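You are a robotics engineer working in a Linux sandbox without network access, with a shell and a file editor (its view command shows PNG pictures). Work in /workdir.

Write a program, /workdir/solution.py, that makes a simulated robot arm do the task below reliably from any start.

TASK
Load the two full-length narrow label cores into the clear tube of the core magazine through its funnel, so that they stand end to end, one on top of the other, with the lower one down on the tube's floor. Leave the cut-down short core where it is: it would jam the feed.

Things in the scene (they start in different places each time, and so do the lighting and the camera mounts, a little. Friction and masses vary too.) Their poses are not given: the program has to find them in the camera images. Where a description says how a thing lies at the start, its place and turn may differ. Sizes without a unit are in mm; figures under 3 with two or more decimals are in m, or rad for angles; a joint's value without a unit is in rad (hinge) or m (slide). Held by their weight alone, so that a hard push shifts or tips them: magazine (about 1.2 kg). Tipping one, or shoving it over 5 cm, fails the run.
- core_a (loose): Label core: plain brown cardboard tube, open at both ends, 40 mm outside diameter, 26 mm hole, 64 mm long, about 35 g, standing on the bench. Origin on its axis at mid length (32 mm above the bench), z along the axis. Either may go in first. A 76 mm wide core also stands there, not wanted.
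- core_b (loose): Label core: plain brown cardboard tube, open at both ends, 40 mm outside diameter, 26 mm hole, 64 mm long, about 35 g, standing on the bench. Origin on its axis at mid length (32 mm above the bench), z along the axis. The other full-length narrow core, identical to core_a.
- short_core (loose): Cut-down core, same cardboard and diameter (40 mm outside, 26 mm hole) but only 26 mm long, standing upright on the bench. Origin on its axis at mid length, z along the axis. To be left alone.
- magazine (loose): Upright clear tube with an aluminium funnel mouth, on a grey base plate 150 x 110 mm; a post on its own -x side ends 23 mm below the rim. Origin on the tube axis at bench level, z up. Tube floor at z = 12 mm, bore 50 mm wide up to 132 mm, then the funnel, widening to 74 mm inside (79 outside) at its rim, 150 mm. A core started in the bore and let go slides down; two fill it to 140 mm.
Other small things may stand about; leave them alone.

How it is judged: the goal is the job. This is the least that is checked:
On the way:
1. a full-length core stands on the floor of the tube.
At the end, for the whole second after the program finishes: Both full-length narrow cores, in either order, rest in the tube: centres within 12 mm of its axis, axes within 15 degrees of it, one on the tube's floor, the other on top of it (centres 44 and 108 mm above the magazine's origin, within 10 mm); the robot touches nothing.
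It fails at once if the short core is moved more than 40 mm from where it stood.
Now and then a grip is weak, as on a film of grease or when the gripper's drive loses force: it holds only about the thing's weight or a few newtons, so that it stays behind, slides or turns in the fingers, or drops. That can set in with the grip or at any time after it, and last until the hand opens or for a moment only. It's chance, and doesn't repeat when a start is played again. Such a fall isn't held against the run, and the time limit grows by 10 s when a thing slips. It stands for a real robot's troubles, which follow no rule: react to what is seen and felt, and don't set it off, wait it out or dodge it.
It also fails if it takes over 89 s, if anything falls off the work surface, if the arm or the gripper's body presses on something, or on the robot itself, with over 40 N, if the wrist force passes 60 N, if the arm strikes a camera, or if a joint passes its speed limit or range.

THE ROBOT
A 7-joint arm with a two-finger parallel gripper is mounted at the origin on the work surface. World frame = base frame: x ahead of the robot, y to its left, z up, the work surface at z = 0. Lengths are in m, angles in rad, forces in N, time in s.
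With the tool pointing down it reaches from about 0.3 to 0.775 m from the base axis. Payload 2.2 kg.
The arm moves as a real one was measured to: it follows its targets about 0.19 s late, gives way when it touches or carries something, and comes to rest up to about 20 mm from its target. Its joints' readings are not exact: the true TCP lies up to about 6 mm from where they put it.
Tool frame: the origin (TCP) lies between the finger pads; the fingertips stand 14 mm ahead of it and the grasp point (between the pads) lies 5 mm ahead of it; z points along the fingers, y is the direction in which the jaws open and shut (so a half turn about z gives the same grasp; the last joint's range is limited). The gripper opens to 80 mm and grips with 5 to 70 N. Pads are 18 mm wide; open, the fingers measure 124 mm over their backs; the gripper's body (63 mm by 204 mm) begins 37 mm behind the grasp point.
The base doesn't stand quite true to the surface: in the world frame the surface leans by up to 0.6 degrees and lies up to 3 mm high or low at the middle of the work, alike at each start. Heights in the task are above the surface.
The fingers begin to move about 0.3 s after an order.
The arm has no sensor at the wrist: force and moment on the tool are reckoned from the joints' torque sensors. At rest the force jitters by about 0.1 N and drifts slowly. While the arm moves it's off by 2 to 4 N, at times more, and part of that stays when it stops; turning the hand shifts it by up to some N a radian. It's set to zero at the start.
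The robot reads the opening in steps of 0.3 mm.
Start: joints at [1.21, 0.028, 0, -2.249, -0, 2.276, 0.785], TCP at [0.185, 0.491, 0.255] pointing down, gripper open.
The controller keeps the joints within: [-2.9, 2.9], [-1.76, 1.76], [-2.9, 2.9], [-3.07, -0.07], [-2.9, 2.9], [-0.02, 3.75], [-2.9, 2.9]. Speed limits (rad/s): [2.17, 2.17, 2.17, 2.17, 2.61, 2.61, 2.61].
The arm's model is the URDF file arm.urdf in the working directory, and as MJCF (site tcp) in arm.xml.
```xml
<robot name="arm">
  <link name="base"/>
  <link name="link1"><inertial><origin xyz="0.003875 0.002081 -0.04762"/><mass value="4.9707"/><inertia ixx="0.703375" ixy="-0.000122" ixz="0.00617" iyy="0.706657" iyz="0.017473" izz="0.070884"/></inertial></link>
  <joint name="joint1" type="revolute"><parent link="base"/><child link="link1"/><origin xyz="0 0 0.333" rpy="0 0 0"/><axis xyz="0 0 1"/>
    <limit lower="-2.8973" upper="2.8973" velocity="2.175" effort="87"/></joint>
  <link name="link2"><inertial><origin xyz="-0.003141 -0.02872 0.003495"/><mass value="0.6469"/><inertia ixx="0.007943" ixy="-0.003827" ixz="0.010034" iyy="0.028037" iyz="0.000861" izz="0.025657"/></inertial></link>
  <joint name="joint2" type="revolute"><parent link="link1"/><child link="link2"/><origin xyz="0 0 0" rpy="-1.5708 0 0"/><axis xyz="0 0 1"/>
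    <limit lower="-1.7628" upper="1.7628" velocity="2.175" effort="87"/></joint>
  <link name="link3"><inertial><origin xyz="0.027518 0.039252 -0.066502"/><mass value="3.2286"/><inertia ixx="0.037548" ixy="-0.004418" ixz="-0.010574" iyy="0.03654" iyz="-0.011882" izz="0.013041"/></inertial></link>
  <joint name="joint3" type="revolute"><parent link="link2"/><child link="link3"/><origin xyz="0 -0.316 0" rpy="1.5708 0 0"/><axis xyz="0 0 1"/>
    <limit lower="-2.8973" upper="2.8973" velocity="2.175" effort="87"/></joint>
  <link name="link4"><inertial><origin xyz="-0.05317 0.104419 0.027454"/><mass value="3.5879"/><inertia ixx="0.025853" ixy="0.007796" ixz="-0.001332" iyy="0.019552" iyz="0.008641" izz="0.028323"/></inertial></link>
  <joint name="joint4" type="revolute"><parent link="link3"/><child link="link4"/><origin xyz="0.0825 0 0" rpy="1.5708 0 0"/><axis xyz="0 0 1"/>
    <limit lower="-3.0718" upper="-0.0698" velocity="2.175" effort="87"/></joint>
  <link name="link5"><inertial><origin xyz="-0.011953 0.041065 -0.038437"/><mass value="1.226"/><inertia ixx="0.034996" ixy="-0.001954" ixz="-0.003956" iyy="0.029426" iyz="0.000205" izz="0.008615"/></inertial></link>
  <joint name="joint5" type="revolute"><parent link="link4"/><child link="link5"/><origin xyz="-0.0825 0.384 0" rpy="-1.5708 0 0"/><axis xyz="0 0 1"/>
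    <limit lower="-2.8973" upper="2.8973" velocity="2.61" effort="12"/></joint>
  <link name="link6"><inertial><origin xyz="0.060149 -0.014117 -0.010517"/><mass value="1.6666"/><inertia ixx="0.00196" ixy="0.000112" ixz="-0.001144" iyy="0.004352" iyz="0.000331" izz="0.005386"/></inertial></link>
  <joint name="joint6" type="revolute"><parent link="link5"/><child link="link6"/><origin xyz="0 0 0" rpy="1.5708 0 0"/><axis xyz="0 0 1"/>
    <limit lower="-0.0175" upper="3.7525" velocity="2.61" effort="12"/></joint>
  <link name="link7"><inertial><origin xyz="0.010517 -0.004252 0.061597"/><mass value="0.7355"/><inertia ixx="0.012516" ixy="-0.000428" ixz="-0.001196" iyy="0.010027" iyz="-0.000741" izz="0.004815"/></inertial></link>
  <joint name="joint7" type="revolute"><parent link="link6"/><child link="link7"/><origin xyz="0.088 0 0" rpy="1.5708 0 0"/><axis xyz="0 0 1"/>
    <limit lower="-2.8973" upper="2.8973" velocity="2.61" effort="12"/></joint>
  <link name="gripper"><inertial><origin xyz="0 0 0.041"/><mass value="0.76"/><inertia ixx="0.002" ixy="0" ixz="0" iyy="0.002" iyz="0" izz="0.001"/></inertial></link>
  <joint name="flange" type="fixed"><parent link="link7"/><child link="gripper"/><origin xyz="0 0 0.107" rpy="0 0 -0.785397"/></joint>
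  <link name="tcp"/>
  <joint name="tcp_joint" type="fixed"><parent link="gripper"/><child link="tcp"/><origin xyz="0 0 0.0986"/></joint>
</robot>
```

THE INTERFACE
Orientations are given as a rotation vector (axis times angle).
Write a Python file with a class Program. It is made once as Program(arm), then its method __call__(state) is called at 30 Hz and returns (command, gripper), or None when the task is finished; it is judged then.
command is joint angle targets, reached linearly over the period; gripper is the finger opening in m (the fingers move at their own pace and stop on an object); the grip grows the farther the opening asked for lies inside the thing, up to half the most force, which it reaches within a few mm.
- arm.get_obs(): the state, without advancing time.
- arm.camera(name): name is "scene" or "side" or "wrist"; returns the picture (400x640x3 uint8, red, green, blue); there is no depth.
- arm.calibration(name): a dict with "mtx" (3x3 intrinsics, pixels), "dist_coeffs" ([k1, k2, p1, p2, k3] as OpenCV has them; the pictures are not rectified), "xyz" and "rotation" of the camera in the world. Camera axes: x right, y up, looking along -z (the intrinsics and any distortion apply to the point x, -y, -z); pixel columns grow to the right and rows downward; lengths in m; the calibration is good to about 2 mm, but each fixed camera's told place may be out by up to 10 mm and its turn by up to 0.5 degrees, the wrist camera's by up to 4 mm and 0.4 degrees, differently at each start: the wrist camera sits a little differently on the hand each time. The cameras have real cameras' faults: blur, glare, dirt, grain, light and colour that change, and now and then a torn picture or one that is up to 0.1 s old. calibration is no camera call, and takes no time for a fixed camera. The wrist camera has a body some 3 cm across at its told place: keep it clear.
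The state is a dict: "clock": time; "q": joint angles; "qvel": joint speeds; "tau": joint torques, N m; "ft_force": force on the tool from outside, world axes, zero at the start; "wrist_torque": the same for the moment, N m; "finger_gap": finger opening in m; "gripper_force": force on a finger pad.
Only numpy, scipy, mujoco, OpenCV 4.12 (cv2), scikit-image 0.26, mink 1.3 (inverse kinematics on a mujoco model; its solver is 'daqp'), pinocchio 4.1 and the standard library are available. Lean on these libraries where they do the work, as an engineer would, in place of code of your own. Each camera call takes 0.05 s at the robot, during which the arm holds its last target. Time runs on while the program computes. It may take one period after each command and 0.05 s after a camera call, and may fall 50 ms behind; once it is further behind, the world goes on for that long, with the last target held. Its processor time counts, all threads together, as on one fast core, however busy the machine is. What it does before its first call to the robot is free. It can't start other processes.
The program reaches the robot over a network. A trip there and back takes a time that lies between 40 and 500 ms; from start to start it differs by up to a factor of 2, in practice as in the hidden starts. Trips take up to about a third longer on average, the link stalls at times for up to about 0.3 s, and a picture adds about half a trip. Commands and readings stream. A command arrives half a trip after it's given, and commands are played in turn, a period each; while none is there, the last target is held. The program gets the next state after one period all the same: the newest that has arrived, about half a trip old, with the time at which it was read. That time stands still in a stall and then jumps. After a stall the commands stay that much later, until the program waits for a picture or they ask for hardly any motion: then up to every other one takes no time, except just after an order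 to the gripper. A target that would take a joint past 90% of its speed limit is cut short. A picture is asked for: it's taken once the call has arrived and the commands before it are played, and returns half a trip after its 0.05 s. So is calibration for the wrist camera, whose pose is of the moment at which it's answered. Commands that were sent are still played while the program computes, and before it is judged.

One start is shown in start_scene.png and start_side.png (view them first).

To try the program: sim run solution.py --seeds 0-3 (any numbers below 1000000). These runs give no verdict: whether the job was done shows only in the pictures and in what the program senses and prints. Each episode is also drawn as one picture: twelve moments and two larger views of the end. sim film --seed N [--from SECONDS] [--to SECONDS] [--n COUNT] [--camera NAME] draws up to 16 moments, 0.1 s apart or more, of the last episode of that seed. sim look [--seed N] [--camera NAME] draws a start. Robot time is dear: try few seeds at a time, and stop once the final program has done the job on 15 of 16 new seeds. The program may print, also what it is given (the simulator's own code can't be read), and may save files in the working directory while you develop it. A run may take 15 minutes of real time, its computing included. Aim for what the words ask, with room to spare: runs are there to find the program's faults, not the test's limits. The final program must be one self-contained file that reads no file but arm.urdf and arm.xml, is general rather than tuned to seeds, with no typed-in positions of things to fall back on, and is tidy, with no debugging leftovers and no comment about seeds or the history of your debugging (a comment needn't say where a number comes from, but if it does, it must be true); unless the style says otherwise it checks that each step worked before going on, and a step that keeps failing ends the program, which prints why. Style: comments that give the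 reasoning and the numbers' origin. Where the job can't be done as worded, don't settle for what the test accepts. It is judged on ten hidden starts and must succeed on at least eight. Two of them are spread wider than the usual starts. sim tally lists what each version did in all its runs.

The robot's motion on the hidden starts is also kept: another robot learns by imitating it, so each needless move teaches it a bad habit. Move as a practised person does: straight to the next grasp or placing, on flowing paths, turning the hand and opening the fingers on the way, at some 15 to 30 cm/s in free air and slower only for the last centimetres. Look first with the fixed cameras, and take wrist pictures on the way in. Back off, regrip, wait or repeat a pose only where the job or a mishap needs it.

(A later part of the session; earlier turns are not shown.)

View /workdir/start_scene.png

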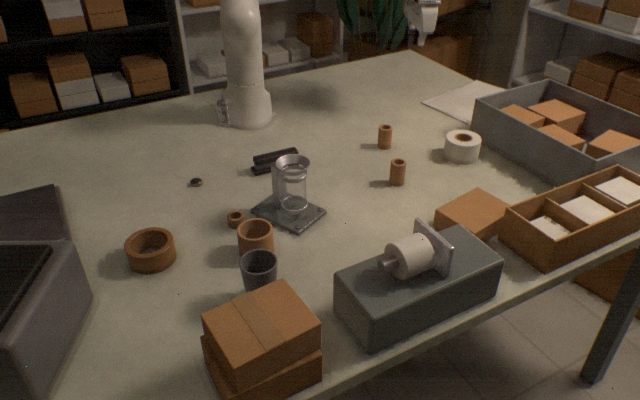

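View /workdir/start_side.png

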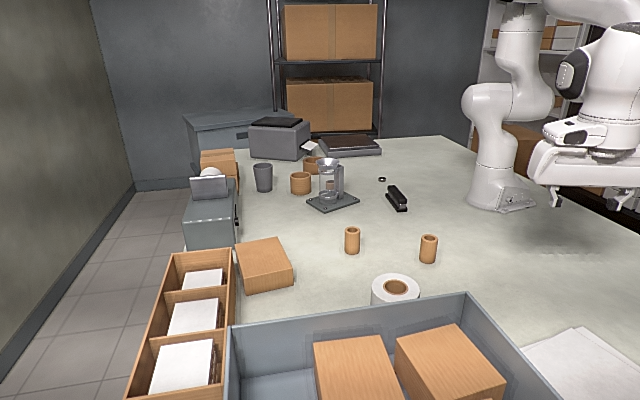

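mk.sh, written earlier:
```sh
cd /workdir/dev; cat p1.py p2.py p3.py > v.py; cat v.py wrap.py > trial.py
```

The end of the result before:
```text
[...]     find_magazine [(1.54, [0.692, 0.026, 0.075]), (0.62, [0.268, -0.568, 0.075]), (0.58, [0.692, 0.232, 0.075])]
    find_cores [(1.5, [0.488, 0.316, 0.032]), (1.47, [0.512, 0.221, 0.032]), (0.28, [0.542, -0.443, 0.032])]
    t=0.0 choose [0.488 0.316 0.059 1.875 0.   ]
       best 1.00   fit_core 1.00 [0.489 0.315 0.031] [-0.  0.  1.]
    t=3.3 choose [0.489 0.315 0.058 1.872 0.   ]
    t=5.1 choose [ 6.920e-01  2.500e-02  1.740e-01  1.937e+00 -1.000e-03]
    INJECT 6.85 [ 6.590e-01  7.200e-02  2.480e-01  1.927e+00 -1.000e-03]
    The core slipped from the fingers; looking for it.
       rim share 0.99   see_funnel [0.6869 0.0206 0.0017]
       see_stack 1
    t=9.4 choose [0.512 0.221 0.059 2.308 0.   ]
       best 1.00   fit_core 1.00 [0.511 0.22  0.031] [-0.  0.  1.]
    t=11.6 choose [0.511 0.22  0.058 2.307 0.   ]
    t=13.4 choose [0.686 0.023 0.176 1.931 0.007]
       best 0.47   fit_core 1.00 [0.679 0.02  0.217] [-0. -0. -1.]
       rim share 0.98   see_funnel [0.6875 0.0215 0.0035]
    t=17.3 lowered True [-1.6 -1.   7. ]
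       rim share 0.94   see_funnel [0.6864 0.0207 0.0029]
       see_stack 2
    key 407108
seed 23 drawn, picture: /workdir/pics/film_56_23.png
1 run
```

```bash
cd /workdir; sh dev/mk.sh "apart(s.pose[:3], s.magazine) < 0.068"; sim run dev/drop.py --seeds 23-24 2>&1 | cut -c1-220 | tail -120
```

```text
seed 23: ran (20.75 s, 0.46 s of it while the program computed)
  peaks (forces smoothed over 0.04 s; joint_speed as a share of its limit): {'wrist_N': 1.98, 'joint_speed': 0.42}
  printed:
    find_magazine [(1.54, [0.692, 0.026, 0.075]), (0.62, [0.268, -0.568, 0.075]), (0.58, [0.692, 0.232, 0.075])]
    find_cores [(1.5, [0.488, 0.316, 0.032]), (1.47, [0.512, 0.221, 0.032]), (0.28, [0.542, -0.443, 0.032])]
    t=0.0 choose [0.488 0.316 0.059 1.875 0.   ]
       best 1.00   fit_core 1.00 [0.489 0.315 0.031] [-0.  0.  1.]
    t=3.3 choose [0.489 0.315 0.058 1.872 0.   ]
    t=5.1 choose [ 6.920e-01  2.500e-02  1.740e-01  1.937e+00 -1.000e-03]
    INJECT 6.85 [ 6.540e-01  7.900e-02  2.470e-01  1.925e+00 -1.000e-03]
    The core slipped from the fingers; looking for it.
       rim share 0.99   see_funnel [0.6869 0.0206 0.0017]
       see_stack 1
    t=9.3 choose [0.512 0.221 0.059 2.308 0.   ]
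       best 1.00   fit_core 1.00 [0.511 0.22  0.031] [-0.  0.  1.]
    t=11.6 choose [0.511 0.22  0.058 2.307 0.   ]
    t=13.4 choose [0.686 0.023 0.176 1.931 0.007]
       best 0.46   fit_core 1.00 [0.679 0.02  0.218] [-0. -0. -1.]
       rim share 0.98   see_funnel [0.6875 0.0215 0.0035]
    t=17.3 lowered True [-1.6 -1.   6.9]
       rim share 0.98   see_funnel [0.6864 0.0208 0.003 ]
       see_stack 2
    key 407108
seed 24: ran (24.27 s, 0.41 s of it while the program computed)
  peaks (forces smoothed over 0.04 s; joint_speed as a share of its limit): {'wrist_N': 1.94, 'joint_speed': 0.44}
  printed:
    find_magazine [(1.64, [0.565, -0.098, 0.075]), (1.19, [0.514, -0.092, 0.075]), (0.67, [0.524, 0.484, 0.075])]
    find_cores [(1.71, [0.386, -0.341, 0.032]), (1.61, [0.593, -0.373, 0.032]), (0.33, [0.43, -0.416, 0.032])]
    t=0.0 choose [ 0.386 -0.341  0.059 -0.722  0.   ]
       best 1.00   fit_core 1.00 [ 0.385 -0.344  0.031] [0. 0. 1.]
    t=5.5 choose [ 0.385 -0.344  0.058 -0.729  0.   ]
    t=7.4 choose [ 0.564 -0.098  0.174 -0.172 -0.002]
    INJECT 8.9333 [ 0.526 -0.151  0.246 -0.292 -0.002]
    The core slipped from the fingers; looking for it.
       rim share 0.97   see_funnel [ 0.5656 -0.0959 -0.0024]
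       see_stack 1
    t=12.2 choose [ 0.593 -0.373  0.059 -0.162  0.   ]
       best 1.00   fit_core 1.00 [ 0.593 -0.376  0.032] [0. 0. 1.]
    t=14.5 choose [ 0.593 -0.376  0.059 -0.164  0.   ]
    t=16.4 choose [ 0.564 -0.096  0.172  0.232 -0.003]
       best 0.41   fit_core 0.93 [ 0.565 -0.09   0.213] [-0.01 -0.   -1.  ]
       rim share 0.88   see_funnel [ 0.5656 -0.0949 -0.0024]
    t=20.5 lowered True [-1.1  0.9 10.1]
       rim share 0.98   see_funnel [ 0.5629 -0.0943 -0.0033]
       see_stack 2
    key 469634
seed 23 drawn, picture: /workdir/pics/film_58_23.png
seed 24 drawn, picture: /workdir/pics/film_58_24.png
2 run
```

```bash
cd /workdir; sh dev/mk.sh "apart(s.pose[:3], s.magazine) < 0.09"; sim run dev/drop.py --seeds 23-24 2>&1 | cut -c1-220 | tail -120
```

```text
seed 23: ran (25.08 s, 0.54 s of it while the program computed)
  peaks (forces smoothed over 0.04 s; joint_speed as a share of its limit): {'wrist_N': 2.12, 'joint_speed': 0.42}
  printed:
    find_magazine [(1.54, [0.692, 0.026, 0.075]), (0.62, [0.268, -0.568, 0.075]), (0.58, [0.692, 0.232, 0.075])]
    find_cores [(1.5, [0.488, 0.316, 0.032]), (1.47, [0.512, 0.221, 0.032]), (0.28, [0.542, -0.443, 0.032])]
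    t=0.0 choose [0.488 0.316 0.059 1.875 0.   ]
       best 1.00   fit_core 1.00 [0.489 0.315 0.031] [-0.  0.  1.]
    t=3.3 choose [0.489 0.315 0.058 1.872 0.   ]
    t=5.1 choose [ 6.920e-01  2.500e-02  1.740e-01  1.937e+00 -1.000e-03]
    INJECT 6.7167 [ 6.430e-01  9.400e-02  2.430e-01  1.922e+00 -1.000e-03]
    The core slipped from the fingers; looking for it.
       rim share 0.99   see_funnel [0.6869 0.0206 0.0017]
       see_stack 1
    t=9.3 choose [0.512 0.221 0.059 2.308 0.   ]
       best 1.00   fit_core 1.00 [0.511 0.22  0.031] [-0.  0.  1.]
    t=11.6 choose [0.511 0.22  0.058 2.307 0.   ]
    t=13.4 choose [0.686 0.023 0.176 1.931 0.007]
    The core slipped from the fingers; looking for it.
    t=14.9 choose [0.511 0.22  0.058 2.312 0.   ]
       best 1.00   fit_core 1.00 [0.512 0.221 0.032] [-0.  0.  1.]
    t=16.0 choose [0.512 0.221 0.059 2.313 0.   ]
    t=17.9 choose [0.686 0.022 0.176 1.936 0.005]
       best 0.51   fit_core 1.00 [0.679 0.02  0.217] [-0. -0. -1.]
       rim share 0.99   see_funnel [0.6872 0.0219 0.0034]
    t=21.7 lowered True [-1.5 -1.2  7. ]
       rim share 0.98   see_funnel [0.6863 0.0209 0.0027]
       see_stack 2
    key 407108
seed 24: ran (23.52 s, 0.53 s of it while the program computed)
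  peaks (forces smoothed over 0.04 s; joint_speed as a share of its limit): {'wrist_N': 1.89, 'joint_speed': 0.44}
  printed:
    find_magazine [(1.64, [0.565, -0.098, 0.075]), (1.19, [0.514, -0.092, 0.075]), (0.67, [0.524, 0.484, 0.075])]
    find_cores [(1.71, [0.386, -0.341, 0.032]), (1.61, [0.593, -0.373, 0.032]), (0.33, [0.43, -0.416, 0.032])]
    t=0.0 choose [ 0.386 -0.341  0.059 -0.722  0.   ]
       best 1.00   fit_core 1.00 [ 0.385 -0.343  0.031] [0. 0. 1.]
    t=5.5 choose [ 0.385 -0.343  0.058 -0.729  0.   ]
    t=7.4 choose [ 0.564 -0.098  0.174 -0.172 -0.003]
    INJECT 8.875 [ 0.515 -0.166  0.242 -0.325 -0.002]
    The core slipped from the fingers; looking for it.
       rim share 0.95   see_funnel [ 0.5656 -0.0959 -0.0024]
       see_stack 1
    t=11.5 choose [ 0.593 -0.373  0.059 -0.162  0.   ]
       best 1.00   fit_core 1.00 [ 0.593 -0.377  0.031] [0.   0.01 1.  ]
    t=14.0 choose [ 0.593 -0.376  0.058 -0.166  0.   ]
    t=15.9 choose [ 0.564 -0.096  0.172  0.232 -0.004]
       best 0.44   fit_core 0.93 [ 0.565 -0.089  0.214] [-0.01 -0.   -1.  ]
       rim share 0.88   see_funnel [ 0.5656 -0.095  -0.0023]
    t=20.0 lowered True [-1.1  0.9  8.9]
       rim share 0.98   see_funnel [ 0.5628 -0.0955 -0.0047]
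       see_stack 2
    key 469634
seed 23 drawn, picture: /workdir/pics/film_60_23.png
seed 24 drawn, picture: /workdir/pics/film_60_24.png
2 run
```

```bash
cd /workdir; sh dev/mk.sh "apart(s.pose[:3], s.magazine) < 0.112"; sim run dev/drop.py --seeds 23-24 2>&1 | cut -c1-220 | tail -140
```

```text
seed 23: ran (38.32 s, 1.79 s of it while the program computed)
  peaks (forces smoothed over 0.04 s; joint_speed as a share of its limit): {'wrist_N': 2.57, 'joint_speed': 0.53}
  printed:
    find_magazine [(1.54, [0.692, 0.026, 0.075]), (0.62, [0.268, -0.568, 0.075]), (0.58, [0.692, 0.232, 0.075])]
    find_cores [(1.5, [0.488, 0.316, 0.032]), (1.47, [0.512, 0.221, 0.032]), (0.28, [0.542, -0.443, 0.032])]
    t=0.0 choose [0.488 0.316 0.059 1.875 0.   ]
       best 1.00   fit_core 1.00 [0.489 0.314 0.031] [-0.  0.  1.]
    t=3.4 choose [0.489 0.314 0.058 1.872 0.   ]
    t=5.2 choose [ 6.920e-01  2.500e-02  1.740e-01  1.937e+00 -1.000e-03]
    INJECT 6.7167 [ 6.270e-01  1.170e-01  2.380e-01  1.916e+00 -1.000e-03]
    The core slipped from the fingers; looking for it.
       rim share 0.99   see_funnel [0.6869 0.0204 0.0015]
       see_stack 0
       best 0.00   best 0.00   best 0.00   best 0.00   rim share 1.00   see_funnel [0.6869 0.0207 0.0038]
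       see_stack 0
       best 0.00   best 0.00   best 0.00   best 0.00find_cores [(1.26, [0.507, 0.215, 0.02]), (1.04, [0.545, 0.277, 0.02]), (1.03, [0.512, 0.221, 0.032])]
    t=9.9 choose [0.512 0.221 0.059 2.307 0.   ]
       best 1.00   fit_core 1.00 [0.511 0.22  0.032] [-0.  0.  1.]
    t=13.3 choose [0.511 0.22  0.059 2.306 0.   ]
    t=15.2 choose [0.685 0.024 0.178 1.93  0.005]
       best 0.47   fit_core 1.00 [0.679 0.02  0.218] [-0. -0. -1.]
       rim share 0.96   see_funnel [0.6875 0.0217 0.0042]
    t=19.0 lowered True [-1.5 -1.1  7.5]
       see_stack 0
       rim share 0.95   see_funnel [0.6862 0.0212 0.0036]
       see_stack 1
    t=21.3 choose [0.562 0.291 0.026 3.84  0.6  ]
       best 0.98   fit_core 1.00 [0.546 0.278 0.02 ] [ 0.91  0.41 -0.02]
    t=24.0 choose [0.566 0.287 0.026 3.561 0.621]
    t=27.2 choose [ 0.682  0.027  0.179  2.122 -0.964]
       best 0.31   fit_core 0.89 [0.682 0.029 0.197] [ 0.01  0.02 -1.  ]
       rim share 0.64   see_funnel None
       best 0.32   fit_core 0.92 [0.684 0.022 0.198] [ 0.02  0.02 -1.  ]
       rim share 0.68   see_funnel None
    t=33.8 lowered True [-3.2  0.9  4.3]
       rim share 0.97   see_funnel [0.6877 0.0221 0.0013]
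       see_stack 2
    key 407108
seed 24: ran (38.78 s, 0.97 s of it while the program computed)
  peaks (forces smoothed over 0.04 s; joint_speed as a share of its limit): {'wrist_N': 1.98, 'joint_speed': 0.51}
  printed:
    find_magazine [(1.64, [0.565, -0.098, 0.075]), (1.19, [0.514, -0.092, 0.075]), (0.67, [0.524, 0.484, 0.075])]
    find_cores [(1.71, [0.386, -0.341, 0.032]), (1.61, [0.593, -0.373, 0.032]), (0.33, [0.43, -0.416, 0.032])]
    t=0.0 choose [ 0.386 -0.341  0.059 -0.722  0.   ]
       best 1.00   fit_core 1.00 [ 0.385 -0.343  0.031] [0. 0. 1.]
    t=5.5 choose [ 0.385 -0.343  0.058 -0.729  0.   ]
    t=7.4 choose [ 0.564 -0.098  0.174 -0.172 -0.003]
    INJECT 8.7917 [ 0.499 -0.188  0.236 -0.375 -0.002]
    The core slipped from the fingers; looking for it.
       rim share 0.99   see_funnel [ 0.5655 -0.0958 -0.0022]
       see_stack 0
       best 0.00   best 0.00   best 0.00   best 0.00   rim share 0.99   see_funnel [ 0.5651 -0.0958 -0.0027]
       see_stack 0
       best 0.00   best 0.00   best 0.00   best 0.00find_cores [(1.75, [0.597, -0.373, 0.032]), (1.31, [0.444, -0.235, 0.02]), (1.24, [0.591, -0.377, 0.02])]
    t=12.1 choose [ 0.427 -0.25   0.025  0.698  0.8  ]
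       best 1.00   fit_core 1.00 [ 0.437 -0.233  0.017] [0.65 0.76 0.  ]
    t=15.4 choose [ 0.422 -0.25   0.025  0.859  0.804]
    t=18.9 choose [ 0.568 -0.087  0.174  1.225 -0.765]
       best 0.42   fit_core 0.93 [ 0.563 -0.085  0.185] [ 0.01  0.   -1.  ]
       rim share 0.81   see_funnel [ 0.561  -0.101  -0.0008]
    t=23.7 lowered True [-1.6  0.7  9.8]
       see_stack 0
       rim share 0.99   see_funnel [ 0.5585 -0.0928 -0.0022]
       see_stack 1
    t=26.6 choose [ 0.593 -0.373  0.059  0.838  0.   ]
       best 1.00   fit_core 1.00 [ 0.589 -0.374  0.031] [0. 0. 1.]
    t=29.0 choose [ 0.589 -0.374  0.058  0.835  0.   ]
    t=31.0 choose [ 5.600e-01 -9.400e-02  1.720e-01  2.435e+00 -2.000e-03]
       best 0.51   fit_core 0.85 [ 0.553 -0.092  0.215] [-0.    0.01 -1.  ]
       rim share 0.93   see_funnel [ 0.5556 -0.0992 -0.0016]
    t=35.2 lowered True [-2.7  0.4  9.3]
       rim share 0.98   see_funnel [ 0.5551 -0.0989 -0.0027]
       see_stack 2
    key 469634
seed 23 drawn, picture: /workdir/pics/film_62_23.png
seed 24 drawn, picture: /workdir/pics/film_62_24.png
2 run
```

```bash
cd /workdir/dev; cat t10.py; sed -n 295,312p p3.py
```

```text
from util import *
from v import *
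import time
from multiprocessing import Pool
def ep(seed):
    rg=np.random.default_rng(seed); P=Program(None); q=np.array([1.21,.033,0,-2.249,0,2.276,.785]); P.joints=q; P.pose=np.r_[fk(q)[0],1.21,0]
    P.magazine=np.r_[rg.uniform(.42,.71),rg.uniform(-.15,.1),0]; P.occupied=np.zeros((len(LEVELS),)+BENCH.shape[:2],np.float32); info=dict(err=0,n=0,q5=0)
    def run(g):
        for _ in g:
            p,R=fk(P.joints); info['n']+=1; info['q5']=max(info['q5'],abs(P.joints[4])); info['err']=max(info['err'],np.linalg.norm(p-P.pose[:3]))
    while True:
        c=np.r_[rg.uniform(.36,.68),rg.uniform(-.38,.38),.02]
        if apart(c,P.magazine)>.085 and apart(c,0*c)<.74: break
    core=Core(c,heading(rg.uniform(0,6.3)))
    run(P.travel(np.r_[c[:2],.22,bearing(c)+rg.uniform(-1,1),0],.2,.2)); info['n']=0
    t=time.process_time(); g=P.choose_grasp(core,LOOK_Z)
    if g is None: return seed,'nograsp',apart(c,P.magazine),unit(c-P.magazine)@core.axis
    run(P.travel(np.r_[c[:2],LOOK_Z,g[3],0],LOOK_Z,CROSS_Z)); g=P.choose_grasp(core,LOOK_Z)
    if g is None: return seed,'nograsp2',c,core.axis
    run(P.move([(at_height(g,LOOK_Z),.28),(g,.15)])); qg=P.joints.copy(); R=hand_axes(*g[3:]); a=core.axis@R; held=Core((c-g[:3])@R*[1,0,1],a if a[0]+a[2]>0 else -a)
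    if held.axis[2]<.3:
        P.state={'finger_gap':.04}; P.let_go=lambda: iter(()); run(P.lay_down(held)); core=P.queue[0]; c=core.centre; run(P.travel(at_height(P.pose,LOOK_Z),LOOK_Z,CROSS_Z)); g=P.choose_grasp(core,LOOK_Z); info['re']=1
        if g[4]<.3: return seed,'again',c,P.magazine
        run(P.move([(at_height(g,LOOK_Z),.28),(g,.15)])); R=hand_axes(*g[3:]); a=core.axis@R; held=Core((c-g[:3])@R*[1,0,1],a if a[0]+a[2]>0 else -a)
    try: yaw=P.choose_yaw(held)
    except Failure: return seed,'noyaw',g,qg
    rel,end=release_pose(held,P.magazine,yaw); run(P.travel(at_height(rel,.17-end),.12-end,.18-end)); run(P.move([(rel,.1)])); qr=P.joints.copy(); e=np.linalg.norm(fk(qr)[0]-rel[:3])
    run(P.travel(np.r_[P.magazine+.245*UP,yaw,0],.22,.22)); 
    ok=abs(P.joints[4])<.3 and e<.002 and np.linalg.norm(fk(P.joints)[0]-P.pose[:3])<.002
    return seed,'ok' if ok and info['err']<.02 else 'bad',info,qg,qr,P.joints,time.process_time()-t
if __name__=='__main__':
  with Pool(4) as Pl: R=Pl.map(ep,range(240))
  import collections; print(collections.Counter(r[1] for r in R)); print('regrips',sum('re' in r[2] for r in R if r[1]=='ok'),'mean frames',np.mean([r[2]['n'] for r in R if r[1]=='ok']),'cpu',np.max([r[-1] for r in R if r[1]=='ok']),'err',np.max([r[2]['err'] for r in R if r[1]=='ok']))
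  for r in [r for r in R if r[1]!='ok'][:12]: print(*r)
        touch = ndimage.map_coordinates(others, [level, *cell], order=1, mode="nearest") * (level < len(LEVELS))
        # The clear magazine hardly shows in that map; its post reaches some 6 cm from the axis.
        below_rim = points[..., 2] < self.magazine[2] + RIM_Z + 0.003
        magazine = np.clip((0.09 - apart(points, self.magazine)) / 0.03, 0, None) * below_rim
        cost = touch.max(1) + 5 * touch.mean(1) + 2 * magazine.max(1) ** 2
        return np.where(magazine.max(1) < 1.4, cost, np.inf)  # within 48 mm it would hit the funnel

    def choose(self, poses, cost, via_z, what):
        """The cheapest pose that the arm can come down to from `via_z`; turning the wrist costs too."""
        turn = np.array([abs(wrist_turn(pose) - wrist_turn(self.pose)) for pose in poses])
        cost = cost + 0.2 * turn + 0.15 * (turn > 0.05)
        for index in np.argsort(cost)[:np.isfinite(cost).sum()]:
            way = [self.pose, at_height(self.pose, max(self.pose[2], LOOK_Z)), at_height(poses[index], via_z), poses[index]]
            if self.kinematics.can_follow(way, self.joints):
                return poses[index]
        raise Unreachable(f"the hand can't get to {what}")

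    def choose_grasp(self, core, via_z):
```

```bash
cd /workdir/dev; (cat trial.py; cat <<'E'
    once = False
    def lower(s, release, end):
        if s.once:
            return (yield from _Base.lower(s, release, end))
        s.once = True
        yaw = s.pose[3]; ax = hand_axes(yaw, -0.75)
        centre = s.magazine + 0.160 * UP + 0.008 * heading(yaw)
        p = np.r_[centre - 0.027 * ax[:, 2], yaw, -0.75]
        yield from s.move([(at_height(p, p[2] + .05), .15), (p, .06)]); yield from s.wait(.4)
        print('perch', s.state['clock'])
        return True
E
) > perch.py; cd ..; sim run dev/perch.py --seeds 23-24 2>&1 | cut -c1-260 | tail -140
```

```text
seed 23: ran (24.93 s, 0.57 s of it while the program computed)
  peaks (forces smoothed over 0.04 s; joint_speed as a share of its limit): {'wrist_N': 1.96, 'joint_speed': 0.48}
  printed:
    find_magazine [(1.54, [0.692, 0.026, 0.075]), (0.62, [0.268, -0.568, 0.075]), (0.58, [0.692, 0.232, 0.075])]
    find_cores [(1.5, [0.488, 0.316, 0.032]), (1.47, [0.512, 0.221, 0.032]), (0.28, [0.542, -0.443, 0.032])]
    t=0.0 choose [0.488 0.316 0.059 1.875 0.   ]
       best 1.00   fit_core 1.00 [0.489 0.314 0.031] [-0.  0.  1.]
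    t=3.4 choose [0.489 0.314 0.058 1.872 0.   ]
    t=5.2 choose [ 6.920e-01  2.500e-02  1.740e-01  1.937e+00 -1.000e-03]
       best 0.57   fit_core 1.00 [0.683 0.027 0.216] [-0. -0. -1.]
       rim share 0.99   see_funnel [0.6868 0.0219 0.0018]
    perch 10.65
       see_stack 0
       rim share 0.99   see_funnel [0.6874 0.0224 0.0018]
       see_stack 1
    t=13.8 choose [0.512 0.221 0.059 2.276 0.   ]
       best 1.00   fit_core 1.00 [0.511 0.22  0.031] [-0.  0.  1.]
    t=16.0 choose [0.511 0.22  0.058 2.275 0.   ]
    t=17.8 choose [0.687 0.024 0.176 1.901 0.002]
       best 0.53   fit_core 1.00 [0.68  0.022 0.216] [-0. -0. -1.]
       rim share 0.99   see_funnel [0.6873 0.022  0.0034]
       rim share 0.99   see_funnel [0.6863 0.0209 0.0028]
       see_stack 2
    key 407108
seed 24: ran (28.12 s, 0.53 s of it while the program computed)
  peaks (forces smoothed over 0.04 s; joint_speed as a share of its limit): {'wrist_N': 1.94, 'joint_speed': 0.48}
  printed:
    find_magazine [(1.64, [0.565, -0.098, 0.075]), (1.19, [0.514, -0.092, 0.075]), (0.67, [0.524, 0.484, 0.075])]
    find_cores [(1.71, [0.386, -0.341, 0.032]), (1.61, [0.593, -0.373, 0.032]), (0.33, [0.43, -0.416, 0.032])]
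    t=0.0 choose [ 0.386 -0.341  0.059 -0.722  0.   ]
       best 1.00   fit_core 1.00 [ 0.385 -0.344  0.031] [0. 0. 1.]
    t=5.5 choose [ 0.385 -0.344  0.058 -0.729  0.   ]
    t=7.4 choose [ 0.564 -0.098  0.174 -0.172 -0.002]
       best 0.47   fit_core 1.00 [ 0.559 -0.093  0.212] [-0. -0. -1.]
       rim share 0.94   see_funnel [ 0.5658 -0.0962 -0.0013]
    perch 12.9167
       see_stack 0
       rim share 0.95   see_funnel [ 0.5624 -0.0957 -0.003 ]
       see_stack 1
    t=16.3 choose [ 0.593 -0.373  0.059 -0.165  0.   ]
       best 1.00   fit_core 1.00 [ 0.593 -0.377  0.032] [0.   0.01 1.  ]
    t=18.6 choose [ 0.593 -0.377  0.059 -0.169  0.   ]
    t=20.6 choose [ 0.561 -0.096  0.171  0.228 -0.003]
       best 0.44   fit_core 0.97 [ 0.561 -0.089  0.211] [-0.01 -0.01 -1.  ]
       rim share 0.97   see_funnel [ 0.5643 -0.0957 -0.0033]
       rim share 0.98   see_funnel [ 0.563  -0.0941 -0.0035]
       see_stack 2
    key 469634
seed 23 drawn, picture: /workdir/pics/film_64_23.png
seed 24 drawn, picture: /workdir/pics/film_64_24.png
2 run
```

```bash
cd /workdir/dev; sed -i 's/-0\.75/-1.1/g; s/0.160 \* UP + 0.008 \* heading(yaw)/0.170 * UP - 0.004 * heading(yaw)/' perch.py; tail -12 perch.py; cd ..; sim run dev/perch.py --seeds 24 2>&1 | cut -c1-260 | tail -140
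```

```text
    def meddle(s, st, out): return out
    once = False
    def lower(s, release, end):
        if s.once:
            return (yield from _Base.lower(s, release, end))
        s.once = True
        yaw = s.pose[3]; ax = hand_axes(yaw, -1.1)
        centre = s.magazine + 0.170 * UP - 0.004 * heading(yaw)
        p = np.r_[centre - 0.027 * ax[:, 2], yaw, -1.1]
        yield from s.move([(at_height(p, p[2] + .05), .15), (p, .06)]); yield from s.wait(.4)
        print('perch', s.state['clock'])
        return True
seed 24: ran (44.38 s, 2.24 s of it while the program computed)
  peaks (forces smoothed over 0.04 s; joint_speed as a share of its limit): {'wrist_N': 22.86, 'joint_speed': 0.55}
  printed:
    find_magazine [(1.64, [0.565, -0.098, 0.075]), (1.19, [0.514, -0.092, 0.075]), (0.67, [0.524, 0.484, 0.075])]
    find_cores [(1.71, [0.386, -0.341, 0.032]), (1.61, [0.593, -0.373, 0.032]), (0.33, [0.43, -0.416, 0.032])]
    t=0.0 choose [ 0.386 -0.341  0.059 -0.722  0.   ]
       best 1.00   fit_core 1.00 [ 0.385 -0.343  0.031] [0. 0. 1.]
    t=5.5 choose [ 0.385 -0.343  0.058 -0.729  0.   ]
    t=7.4 choose [ 0.564 -0.098  0.174 -0.172 -0.002]
       best 0.46   fit_core 0.95 [ 0.56  -0.093  0.212] [-0.01 -0.   -1.  ]
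       rim share 0.96   see_funnel [ 0.5658 -0.0961 -0.001 ]
    perch 13.7167
       see_stack 0
       rim share 0.71   see_funnel [ 0.5918 -0.1072 -0.0049]
       see_stack 0
       best 0.22   best 0.25   fit_core 0.41 [ 0.58  -0.099  0.164] [-0.97  0.19  0.16]
       best 0.25   fit_core 0.39 [ 0.578 -0.099  0.16 ] [-0.84  0.23  0.5 ]
       best 0.35   fit_core 0.58 [ 0.567 -0.097  0.16 ] [-0.37  0.21  0.91]
       rim share 0.74   see_funnel [ 0.5942 -0.1072 -0.008 ]
       see_stack 0
       best 0.17   best 0.23   best 0.27   fit_core 0.44 [ 0.578 -0.099  0.158] [-0.87  0.23  0.43]
       best 0.29   fit_core 0.58 [ 0.569 -0.095  0.154] [-0.35 -0.04  0.94]
    find_cores [(0.97, [0.596, -0.372, 0.032]), (0.7, [0.58, -0.368, 0.02]), (0.66, [0.5, -0.572, 0.02])]
    t=18.4 choose [ 0.5   -0.572  0.027 -0.698  0.   ]
       best 0.18   best 0.08   best 0.16   best 0.08t=23.3 choose [ 0.593 -0.373  0.059 -0.207  0.   ]
       best 1.00   fit_core 1.00 [ 0.592 -0.377  0.031] [0.   0.01 1.  ]
    t=25.4 choose [ 0.592 -0.377  0.058 -0.212  0.   ]
    t=27.4 choose [ 0.593 -0.107  0.166  0.176 -0.003]
       best 0.47   fit_core 0.92 [ 0.599 -0.1    0.217] [ 0.   -0.01 -1.  ]
       rim share 0.65   see_funnel None
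       best 0.37   fit_core 0.78 [ 0.597 -0.105  0.21 ] [ 0.01 -0.01 -1.  ]
       rim share 0.71   see_funnel [ 0.6045 -0.0988 -0.0078]
       best 0.30   fit_core 0.90 [ 0.608 -0.098  0.213] [ 0.01 -0.02 -1.  ]
       rim share 0.62   see_funnel None
       best 0.37   fit_core 0.85 [ 0.607 -0.099  0.209] [ 0.01 -0.02 -1.  ]
       rim share 0.69   see_funnel None
       best 0.28   fit_core 0.89 [ 0.604 -0.099  0.213] [ 0.01 -0.01 -1.  ]
       rim share 0.68   see_funnel None
       best 0.31   fit_core 0.54 [ 0.606 -0.099  0.178] [-0.03 -0.01 -1.  ]
       best 0.61   fit_core 0.74 [ 0.603 -0.099  0.168] [-0.24 -0.05 -0.97]
       rim share 0.69   see_funnel None
    Stopped with 0 of 2 cores loaded: the core can't be started in the bore
    key 469634
seed 24 drawn, picture: /workdir/pics/film_65_24.png
1 run
```

```bash
cd /workdir/dev; cat show.py; python show.py 469634 12; ls -t ../pics | head -3; sim film --seed 24 --from 12 --to 19 --n 8 --camera side
```

```text
from util import *
import sys
r=pickle.load(open('../data/run_%s.pkl'%sys.argv[1],'rb'))
ims=[p[1] for p in r['pics'] if p[0]=='wrist' or len(sys.argv)>3]
while len(ims)%3: ims.append(ims[0]*0)
cv2.imwrite('../pics/a.png',cv2.resize(np.vstack([np.hstack(ims[i:i+3]) for i in range(0,len(ims),3)])[...,::-1],None,fx=.85,fy=.85,interpolation=cv2.INTER_AREA))
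n=int(sys.argv[2]) if len(sys.argv)>2 else 0
if n:
  for i,(st,q,g,pose,bias,t) in enumerate(r['log']):
    if i%n==0 or t>.03:
        p,R=fk(st['q']); print(i,'%.2f'%st['clock'],np.round(pose[:3]*1000).astype(int),np.round((p-pose[:3])*1000,1),np.round(bias*1000,1),np.round(R[:2,2]*57.3,1),np.round(st['ft_force'],1),'%.0f %.1f %.0f'%(g*1000,st['finger_gap']*1000,st['gripper_force']),'%.0fms'%(t*1000))
0 0.00 [185 491 252] [-0.  0.  0.] [0. 0. 0.] [-0.1 -0.3] [0. 0. 0.] 70 80.4 0 493ms
12 1.56 [197 441 249] [-12.   49.8   3.3] [0. 0. 0.] [-0.1 -0.2] [-0.   0.1 -0.1] 70 80.4 0 3ms
24 2.00 [224 333 242] [-28.8 131.    5.8] [0. 0. 0.] [-0.2 -0.5] [-2.6  1.9 -0.2] 70 70.1 0 1ms
36 2.40 [250 224 235] [-23.4 134.2   7.7] [0. 0. 0.] [-0.6 -0.7] [-3.4  0.6 -0.9] 70 70.1 0 1ms
48 2.80 [276 116 228] [-24.2 131.3   9.6] [0. 0. 0.] [-0.6 -0.3] [-1.7  2.4 -0.9] 70 70.1 0 0ms
60 3.17 [302   7 221] [-26.9 136.6  11.1] [0. 0. 0.] [-0.1  0.1] [-2.7  1.7 -1. ] 70 70.1 0 2ms
72 3.60 [ 329 -102  214] [-24.2 128.4  14.3] [0. 0. 0.] [-0.1  0.1] [-1.7  1.  -0.5] 70 70.1 0 0ms
84 3.98 [ 355 -210  206] [-38.1 131.5  13.7] [0. 0. 0.] [ 1.  -0.4] [-0.5  2.3 -0.2] 70 70.1 0 2ms
96 4.39 [ 380 -315  198] [-39.  128.2  18.1] [0. 0. 0.] [ 0.9 -0.7] [-3.4  1.1  0.3] 70 70.1 0 0ms
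108 4.78 [ 386 -341  180] [-19.3  50.2  29. ] [0. 0. 0.] [ 0.6 -1. ] [-0.6  0.3 -0. ] 70 70.1 0 1ms
118 5.14 [ 386 -341  180] [-6.2 -0.5  4.9] [0. 0. 0.] [-0.3 -0.4] [-0.3  2.1 -0.2] 70 70.1 0 66ms
120 5.55 [ 386 -341  179] [-3.1  0.2 -1.6] [0. 0. 0.] [-0.5 -0.1] [-0.3  2.1 -1.1] 70 70.1 0 1ms
132 5.95 [ 385 -343  126] [-1.6  2.2 51.8] [0. 0. 0.] [-0.5 -0.2] [-0.1  1.9 -1.3] 70 70.1 0 0ms
144 6.34 [ 385 -343   64] [-1.3  1.6 88.9] [0. 0. 0.] [ 0.  -0.5] [-0.7 -0.5  0.5] 70 70.1 0 1ms
156 6.74 [ 385 -343   58] [-4.7  2.  17.2] [0. 0. 0.] [-0.4 -0.2] [ 0.4  1.3 -1. ] 30 70.1 0 0ms
168 7.16 [ 385 -343   58] [-2.  -0.5 -1.5] [0. 0. 0.] [-0.5 -0.1] [ 0.6 -0.5 -0.7] 30 65.9 0 0ms
180 7.53 [ 385 -343   58] [-1.3 -1.  -1.7] [0. 0. 0.] [-0.4 -0.2] [ 1.  -0.2 -0.9] 30 39.1 35 0ms
192 7.95 [ 385 -343  127] [ -1.3  -1.4 -70.5] [0. 0. 0.] [-0.4 -0.2] [ 1.1 -0.1 -1.4] 30 39.1 35 0ms
204 8.36 [ 419 -296  196] [-32.5 -51.8 -99.6] [0. 0. 0.] [-0.4 -0.2] [ 0.3  1.7 -1.5] 30 39.1 35 0ms
216 8.75 [ 483 -209  229] [ -72.8 -110.5  -35.5] [0. 0. 0.] [ 0.2 -0.5] [ 2.4 -0.5  0.5] 30 39.1 35 0ms
228 9.15 [ 546 -123  251] [ -74.6 -102.   -29.7] [0. 0. 0.] [ 0.1 -0.5] [-0.1  0.9  0. ] 30 39.1 35 2ms
240 9.53 [564 -98 240] [-37.6 -45.3  10.3] [0. 0. 0.] [ 0.3 -0.5] [-0.6  0.2  0.6] 30 39.1 35 0ms
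251 9.87 [564 -98 240] [-4.7  3.5  7.9] [0. 0. 0.] [ 0.2 -0.4] [-1.5  3.1 -0.9] 30 39.1 35 170ms
252 10.41 [564 -98 240] [-4.9  2.1 -2.9] [0. 0. 0.] [-0.5 -0.3] [-0.7  1.6  0.6] 30 39.1 35 0ms
264 10.82 [569 -98 238] [-8.2  2.2  0.4] [0. 0. 0.] [-0.4 -0.3] [-1.   1.9  0.5] 30 39.1 35 0ms
276 11.20 [574 -99 236] [-15.5   2.5   8.1] [0. 0. 0.] [-9.6  1.2] [0.  1.8 1.3] 30 39.1 35 0ms
288 11.58 [579 -99 234] [-16.4   1.6   7.5] [0. 0. 0.] [-22.5   3.4] [-0.5  0.9  1.1] 30 39.1 35 0ms
300 12.03 [583 -99 232] [-15.5   0.5   8.5] [0. 0. 0.] [-36.3   5.8] [ 1.5  1.5 -0.2] 30 39.1 35 0ms
312 12.43 [ 586 -100  217] [-11.9  -0.1  21.8] [0. 0. 0.] [-45.    7.5] [-0.2  0.7 -0.5] 30 39.1 35 1ms
324 12.82 [ 586 -100  193] [-18.    1.6  24.8] [0. 0. 0.] [-49.6   8.3] [ 1.2 -0.4 -1.6] 30 39.1 35 0ms
336 13.23 [ 586 -100  181] [-18.    1.9  16. ] [0. 0. 0.] [-50.    8.4] [-0.1  0.1  0.4] 30 39.1 35 0ms
348 13.62 [ 586 -100  181] [-17.6   1.9   6.5] [0. 0. 0.] [-50.    8.4] [ 0.  -0.2  1.9] 30 39.1 35 0ms
360 14.00 [ 586 -100  181] [-17.4   1.8   6.4] [0. 0. 0.] [-50.    8.4] [-0.2 -0.3  2.3] 50 39.1 35 0ms
372 14.87 [ 586 -100  181] [-17.7   2.    0.7] [0. 0. 0.] [-50.1   8.4] [ 0.4  1.2 -0.4] 50 50.0 0 0ms
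384 15.27 [583 -99 219] [-15.4   1.6 -36.5] [0. 0. 0.] [-50.    8.4] [ 0.7  1.8 -0.5] 50 50.0 0 2ms
396 15.66 [580 -99 227] [ -0.2  -1.  -22.2] [0. 0. 0.] [-48.   8.] [ 0.3  1.1 -1.1] 50 50.0 0 1ms
408 16.06 [575 -98 233] [31.4 -5.6 -5.6] [0. 0. 0.] [-39.6   6.5] [-0.5  0.9 -0.5] 50 50.0 0 1ms
420 16.45 [571 -97 238] [34.4 -5.7  6.3] [0. 0. 0.] [-28.9   4.6] [ 0.1  1.2 -1. ] 50 50.0 0 2ms
432 16.85 [566 -96 244] [21.9 -3.1 -9.9] [0. 0. 0.] [-18.5   2.8] [ 0.7  1.9 -0.1] 50 50.0 0 0ms
444 17.27 [566 -96 244] [13.7 -1.2 -1.2] [0. 0. 0.] [-2.6  0.2] [-0.2  0.9 -1.2] 50 50.0 0 292ms
450 18.02 [566 -96 244] [0.  1.2 1.7] [0. 0. 0.] [-0.2 -0.2] [-0.7  1.1 -1. ] 70 50.0 0 774ms
456 19.76 [ 565 -105  243] [ 1.3 10.3  2.5] [0. 0. 0.] [-0.2 -0.2] [-0.5  1.2 -0.9] 70 50.0 0 0ms
468 20.14 [ 551 -201  234] [ 14.2 104.2  11.8] [0. 0. 0.] [-0.2 -0.2] [-0.1  2.6 -1.1] 70 54.8 0 0ms
480 20.56 [ 536 -312  223] [ 14.5 133.9  15.2] [0. 0. 0.] [-0.2 -0.3] [ 1.   1.5 -1.7] 70 70.1 0 2ms
492 20.95 [ 521 -422  212] [ 13.1 134.   16.6] [0. 0. 0.] [ 0.2 -0.5] [ 0.6 -0.7 -0.3] 70 70.1 0 2ms
504 21.37 [ 506 -532  201] [ 10.5 131.3  17.1] [0. 0. 0.] [ 0.1 -0.7] [-0.1  1.3 -1.4] 70 70.1 0 0ms
516 21.75 [ 500 -572  181] [ 10.  110.   30.4] [0. 0. 0.] [-0.1 -0.6] [-1.2  2.2 -1. ] 70 70.1 0 0ms
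528 22.14 [ 500 -572  180] [-9.3 14.5 19.4] [0. 0. 0.] [-0.3 -0.6] [0.9 2.7 1.3] 70 70.1 0 72ms
534 22.88 [ 500 -572  180] [-3.1 -2.4 -2.1] [0. 0. 0.] [ 0.  -0.7] [-0.5  3.6 -1.1] 70 70.1 0 87ms
540 23.55 [ 504 -564  181] [ -7.1 -10.9  -2.9] [0. 0. 0.] [ 0.  -0.7] [-0.3  3.6 -0.8] 70 70.1 0 2ms
552 23.89 [ 545 -475  189] [-46.8 -97.9 -10.8] [0. 0. 0.] [ 0.1 -0.7] [-0.7  3.3 -0.7] 70 70.1 0 0ms
564 24.35 [ 588 -384  192] [ -41.3 -115.2   -8.2] [0. 0. 0.] [ 0.2 -0.3] [-0.1  0.3 -2.2] 70 70.1 0 0ms
576 24.73 [ 593 -373  180] [ -2.1 -25.5  14.4] [0. 0. 0.] [ 0.1 -0.2] [ 0.5  2.6 -0.8] 70 70.1 0 0ms
584 24.99 [ 593 -373  180] [6.3 3.3 3.9] [0. 0. 0.] [-0.1 -0.1] [0.3 1.3 0.3] 70 70.1 0 60ms
588 25.56 [ 593 -373  177] [2.4 1.7 1.5] [0. 0. 0.] [-0.3 -0.1] [0.8 0.9 0.6] 70 70.1 0 1ms
600 25.91 [ 592 -376  113] [ 3.1  4.7 65.8] [0. 0. 0.] [-0.3 -0.1] [0.6 0.8 1.5] 70 70.1 0 1ms
612 26.35 [ 592 -377   61] [-1.2  0.7 66.3] [0. 0. 0.] [-0.2 -0.2] [ 0.9  0.6 -0.2] 70 70.1 0 0ms
624 26.73 [ 592 -377   58] [-4.   1.7  3.3] [0. 0. 0.] [-0.5  0. ] [ 0.5  0.4 -0.1] 30 70.1 0 0ms
636 27.12 [ 592 -377   58] [-1.3 -0.  -0.8] [0. 0. 0.] [-0.2 -0.1] [-0.3  0.7 -0.9] 30 60.8 0 0ms
643 27.35 [ 592 -377   58] [-1.  -0.2 -0.5] [0. 0. 0.] [-0.2 -0.2] [-0.2  1.  -0.9] 30 39.1 35 40ms
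648 27.54 [ 592 -377   64] [-1.  -0.2 -6.4] [0. 0. 0.] [-0.2 -0.2] [-0.1  1.1 -0.9] 30 39.1 35 2ms
660 27.95 [ 592 -373  153] [ -0.4  -3.9 -94.3] [0. 0. 0.] [-0.1 -0.2] [-0.7  0.7 -1.6] 30 39.1 35 0ms
672 28.34 [ 592 -292  207] [   1.8  -86.8 -123.9] [0. 0. 0.] [ 0.2 -0.4] [-0.6  2.9 -4.1] 30 39.1 35 0ms
684 28.68 [ 593 -185  237] [   5.6 -185.   -63.5] [0. 0. 0.] [ 0.4 -0.6] [ 1.3 -0.1 -0.2] 30 39.1 35 0ms
696 29.12 [ 593 -109  239] [  12.  -148.4  -21.8] [0. 0. 0.] [ 0.2 -0.2] [-0.3  0.8 -0.9] 30 39.1 35 0ms
708 29.55 [ 593 -107  233] [  8.6 -31.4  12.4] [0. 0. 0.] [ 0.1 -0.2] [-0.   2.7 -1. ] 30 39.1 35 0ms
712 29.67 [ 593 -107  233] [ 5.7 -7.5 12.7] [0. 0. 0.] [-0.2 -0.2] [-0.7  2.2 -1.5] 30 39.1 35 70ms
720 30.38 [ 592 -110  229] [4.4 6.  8.4] [0. 0. 0.] [-0.  -0.2] [-1.1  3.3  2.1] 30 39.1 35 0ms
732 30.77 [ 592 -111  226] [ 4.7  4.8 10.4] [0. 0. 0.] [ 0.1 -0.3] [-0.8  3.4  3.3] 30 39.1 35 0ms
734 30.83 [ 592 -111  226] [ 4.7  3.8 10.3] [0. 0. 0.] [ 0.2 -0.3] [-0.9  3.3  3.4] 30 39.1 35 346ms
744 31.81 [ 599 -106  216] [-2.2 -2.1 20.9] [0. 0. 0.] [ 0.3 -0.3] [-0.6  3.7  4.3] 30 39.1 35 2ms
756 32.21 [ 604 -102  183] [-5.6 -3.3 50.5] [0. 0. 0.] [ 0.5 -0.3] [-0.6  3.5  5.6] 30 39.1 35 0ms
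768 32.59 [ 604 -102  172] [ 0.4  0.7 31.3] [0. 0. 0.] [ 0.4 -0.3] [-5.8 -0.4 14. ] 30 39.1 35 0ms
780 32.98 [ 604 -102  230] [  0.9   0.7 -26.7] [0. 0. 0.] [ 0.6 -0.3] [-7.3  0.3 15.9] 30 39.1 35 0ms
792 33.42 [ 604 -102  233] [  1.8   0.3 -13.9] [0. 0. 0.] [ 0.  -0.2] [-1.4  1.7 -0.4] 30 39.1 35 310ms
804 34.39 [ 602 -104  212] [ 4.5  2.1 23.7] [0. 0. 0.] [ 0.3 -0.3] [-0.9  1.1 -0. ] 30 39.1 35 0ms
816 34.78 [ 601 -104  178] [ 1.8  2.7 45.6] [0. 0. 0.] [-0.3 -0.2] [-2.   2.1  0.8] 30 39.1 35 2ms
828 35.21 [ 601 -104  174] [ 1.5  1.1 30.1] [0. 0. 0.] [ 0.2 -0.2] [-5.6  5.4 15.9] 30 39.1 35 2ms
840 35.62 [ 603 -103  228] [ -0.2  -0.4 -24. ] [0. 0. 0.] [ 0.6 -0.3] [-6.6  3.2 14.9] 30 39.1 35 0ms
851 35.98 [ 603 -102  229] [ -0.1  -1.  -15.2] [0. 0. 0.] [ 0.1 -0.2] [-0.2  1.5 -2.9] 30 39.1 35 396ms
852 36.62 [ 603 -102  229] [ 1.5 -0.5  2.1] [0. 0. 0.] [ 0.4 -0.3] [-0.7  1.7 -1.1] 30 39.1 35 0ms
864 37.05 [ 599 -102  205] [ 5.8 -0.8 25.8] [0. 0. 0.] [ 0.4 -0.3] [-0.3  1.3 -0.9] 30 39.1 35 0ms
876 37.46 [ 598 -102  173] [ 1.5  0.1 39.6] [0. 0. 0.] [-0.2 -0.2] [0.4 0.5 0.2] 30 39.1 35 2ms
888 37.87 [ 598 -102  188] [ 4.   0.1 15.3] [0. 0. 0.] [ 1.1 -0.4] [-1.4  2.3 15.8] 30 39.1 35 0ms
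900 38.26 [ 603 -103  228] [  0.4   0.6 -24.2] [0. 0. 0.] [ 1.4 -0.4] [-1.   0.7  7.2] 30 39.1 35 0ms
908 38.53 [ 603 -103  228] [ -0.5   0.5 -12.9] [0. 0. 0.] [ 0.2 -0.3] [-0.4  1.1 -0.9] 30 39.1 35 352ms
912 39.27 [ 603 -102  226] [ 1.7 -0.   3.1] [0. 0. 0.] [ 0.4 -0.3] [-0.5  1.6  1.1] 30 39.1 35 0ms
924 39.63 [ 599 -101  194] [ 5.7 -1.8 35.7] [0. 0. 0.] [ 0.4 -0.3] [-0.5  1.6  1.2] 30 39.1 35 0ms
936 40.10 [ 598 -101  169] [ 0.3 -0.9 35.6] [0. 0. 0.] [-0.2 -0.2] [-6.8  0.6 30.2] 30 39.1 35 3ms
948 40.48 [ 601 -101  210] [ 0.5  0.  -6.9] [0. 0. 0.] [ 1.  -0.4] [-5.8  1.4 20.4] 30 39.1 35 1ms
960 40.91 [ 605 -102  223] [ -3.8   1.1 -17.4] [0. 0. 0.] [ 0.6 -0.3] [-1.8 -0.1 -1.2] 30 39.1 35 0ms
964 41.03 [ 605 -102  223] [ -2.    0.8 -10.7] [0. 0. 0.] [ 0.3 -0.3] [-0.4  0.5 -1.9] 30 39.1 35 342ms
972 41.83 [ 600 -102  223] [ 7.6 -0.4 -0.8] [0. 0. 0.] [ 0.3 -0.3] [ 0.3  0.3 -1.7] 30 39.1 35 2ms
984 42.22 [ 594 -101  200] [12.2 -0.9 22.7] [0. 0. 0.] [ 0.3 -0.3] [-0.  1. -1.] 30 39.1 35 1ms
996 42.65 [ 594 -101  170] [ 1.6 -0.5 37.6] [0. 0. 0.] [1.6 0. ] [-0.3  0.3 -0.2] 30 39.1 35 1ms
a.png
film_65_24.png
film_64_24.png
picture: /workdir/dev/pics/part_0_24.png
```

View /workdir/pics/a.png

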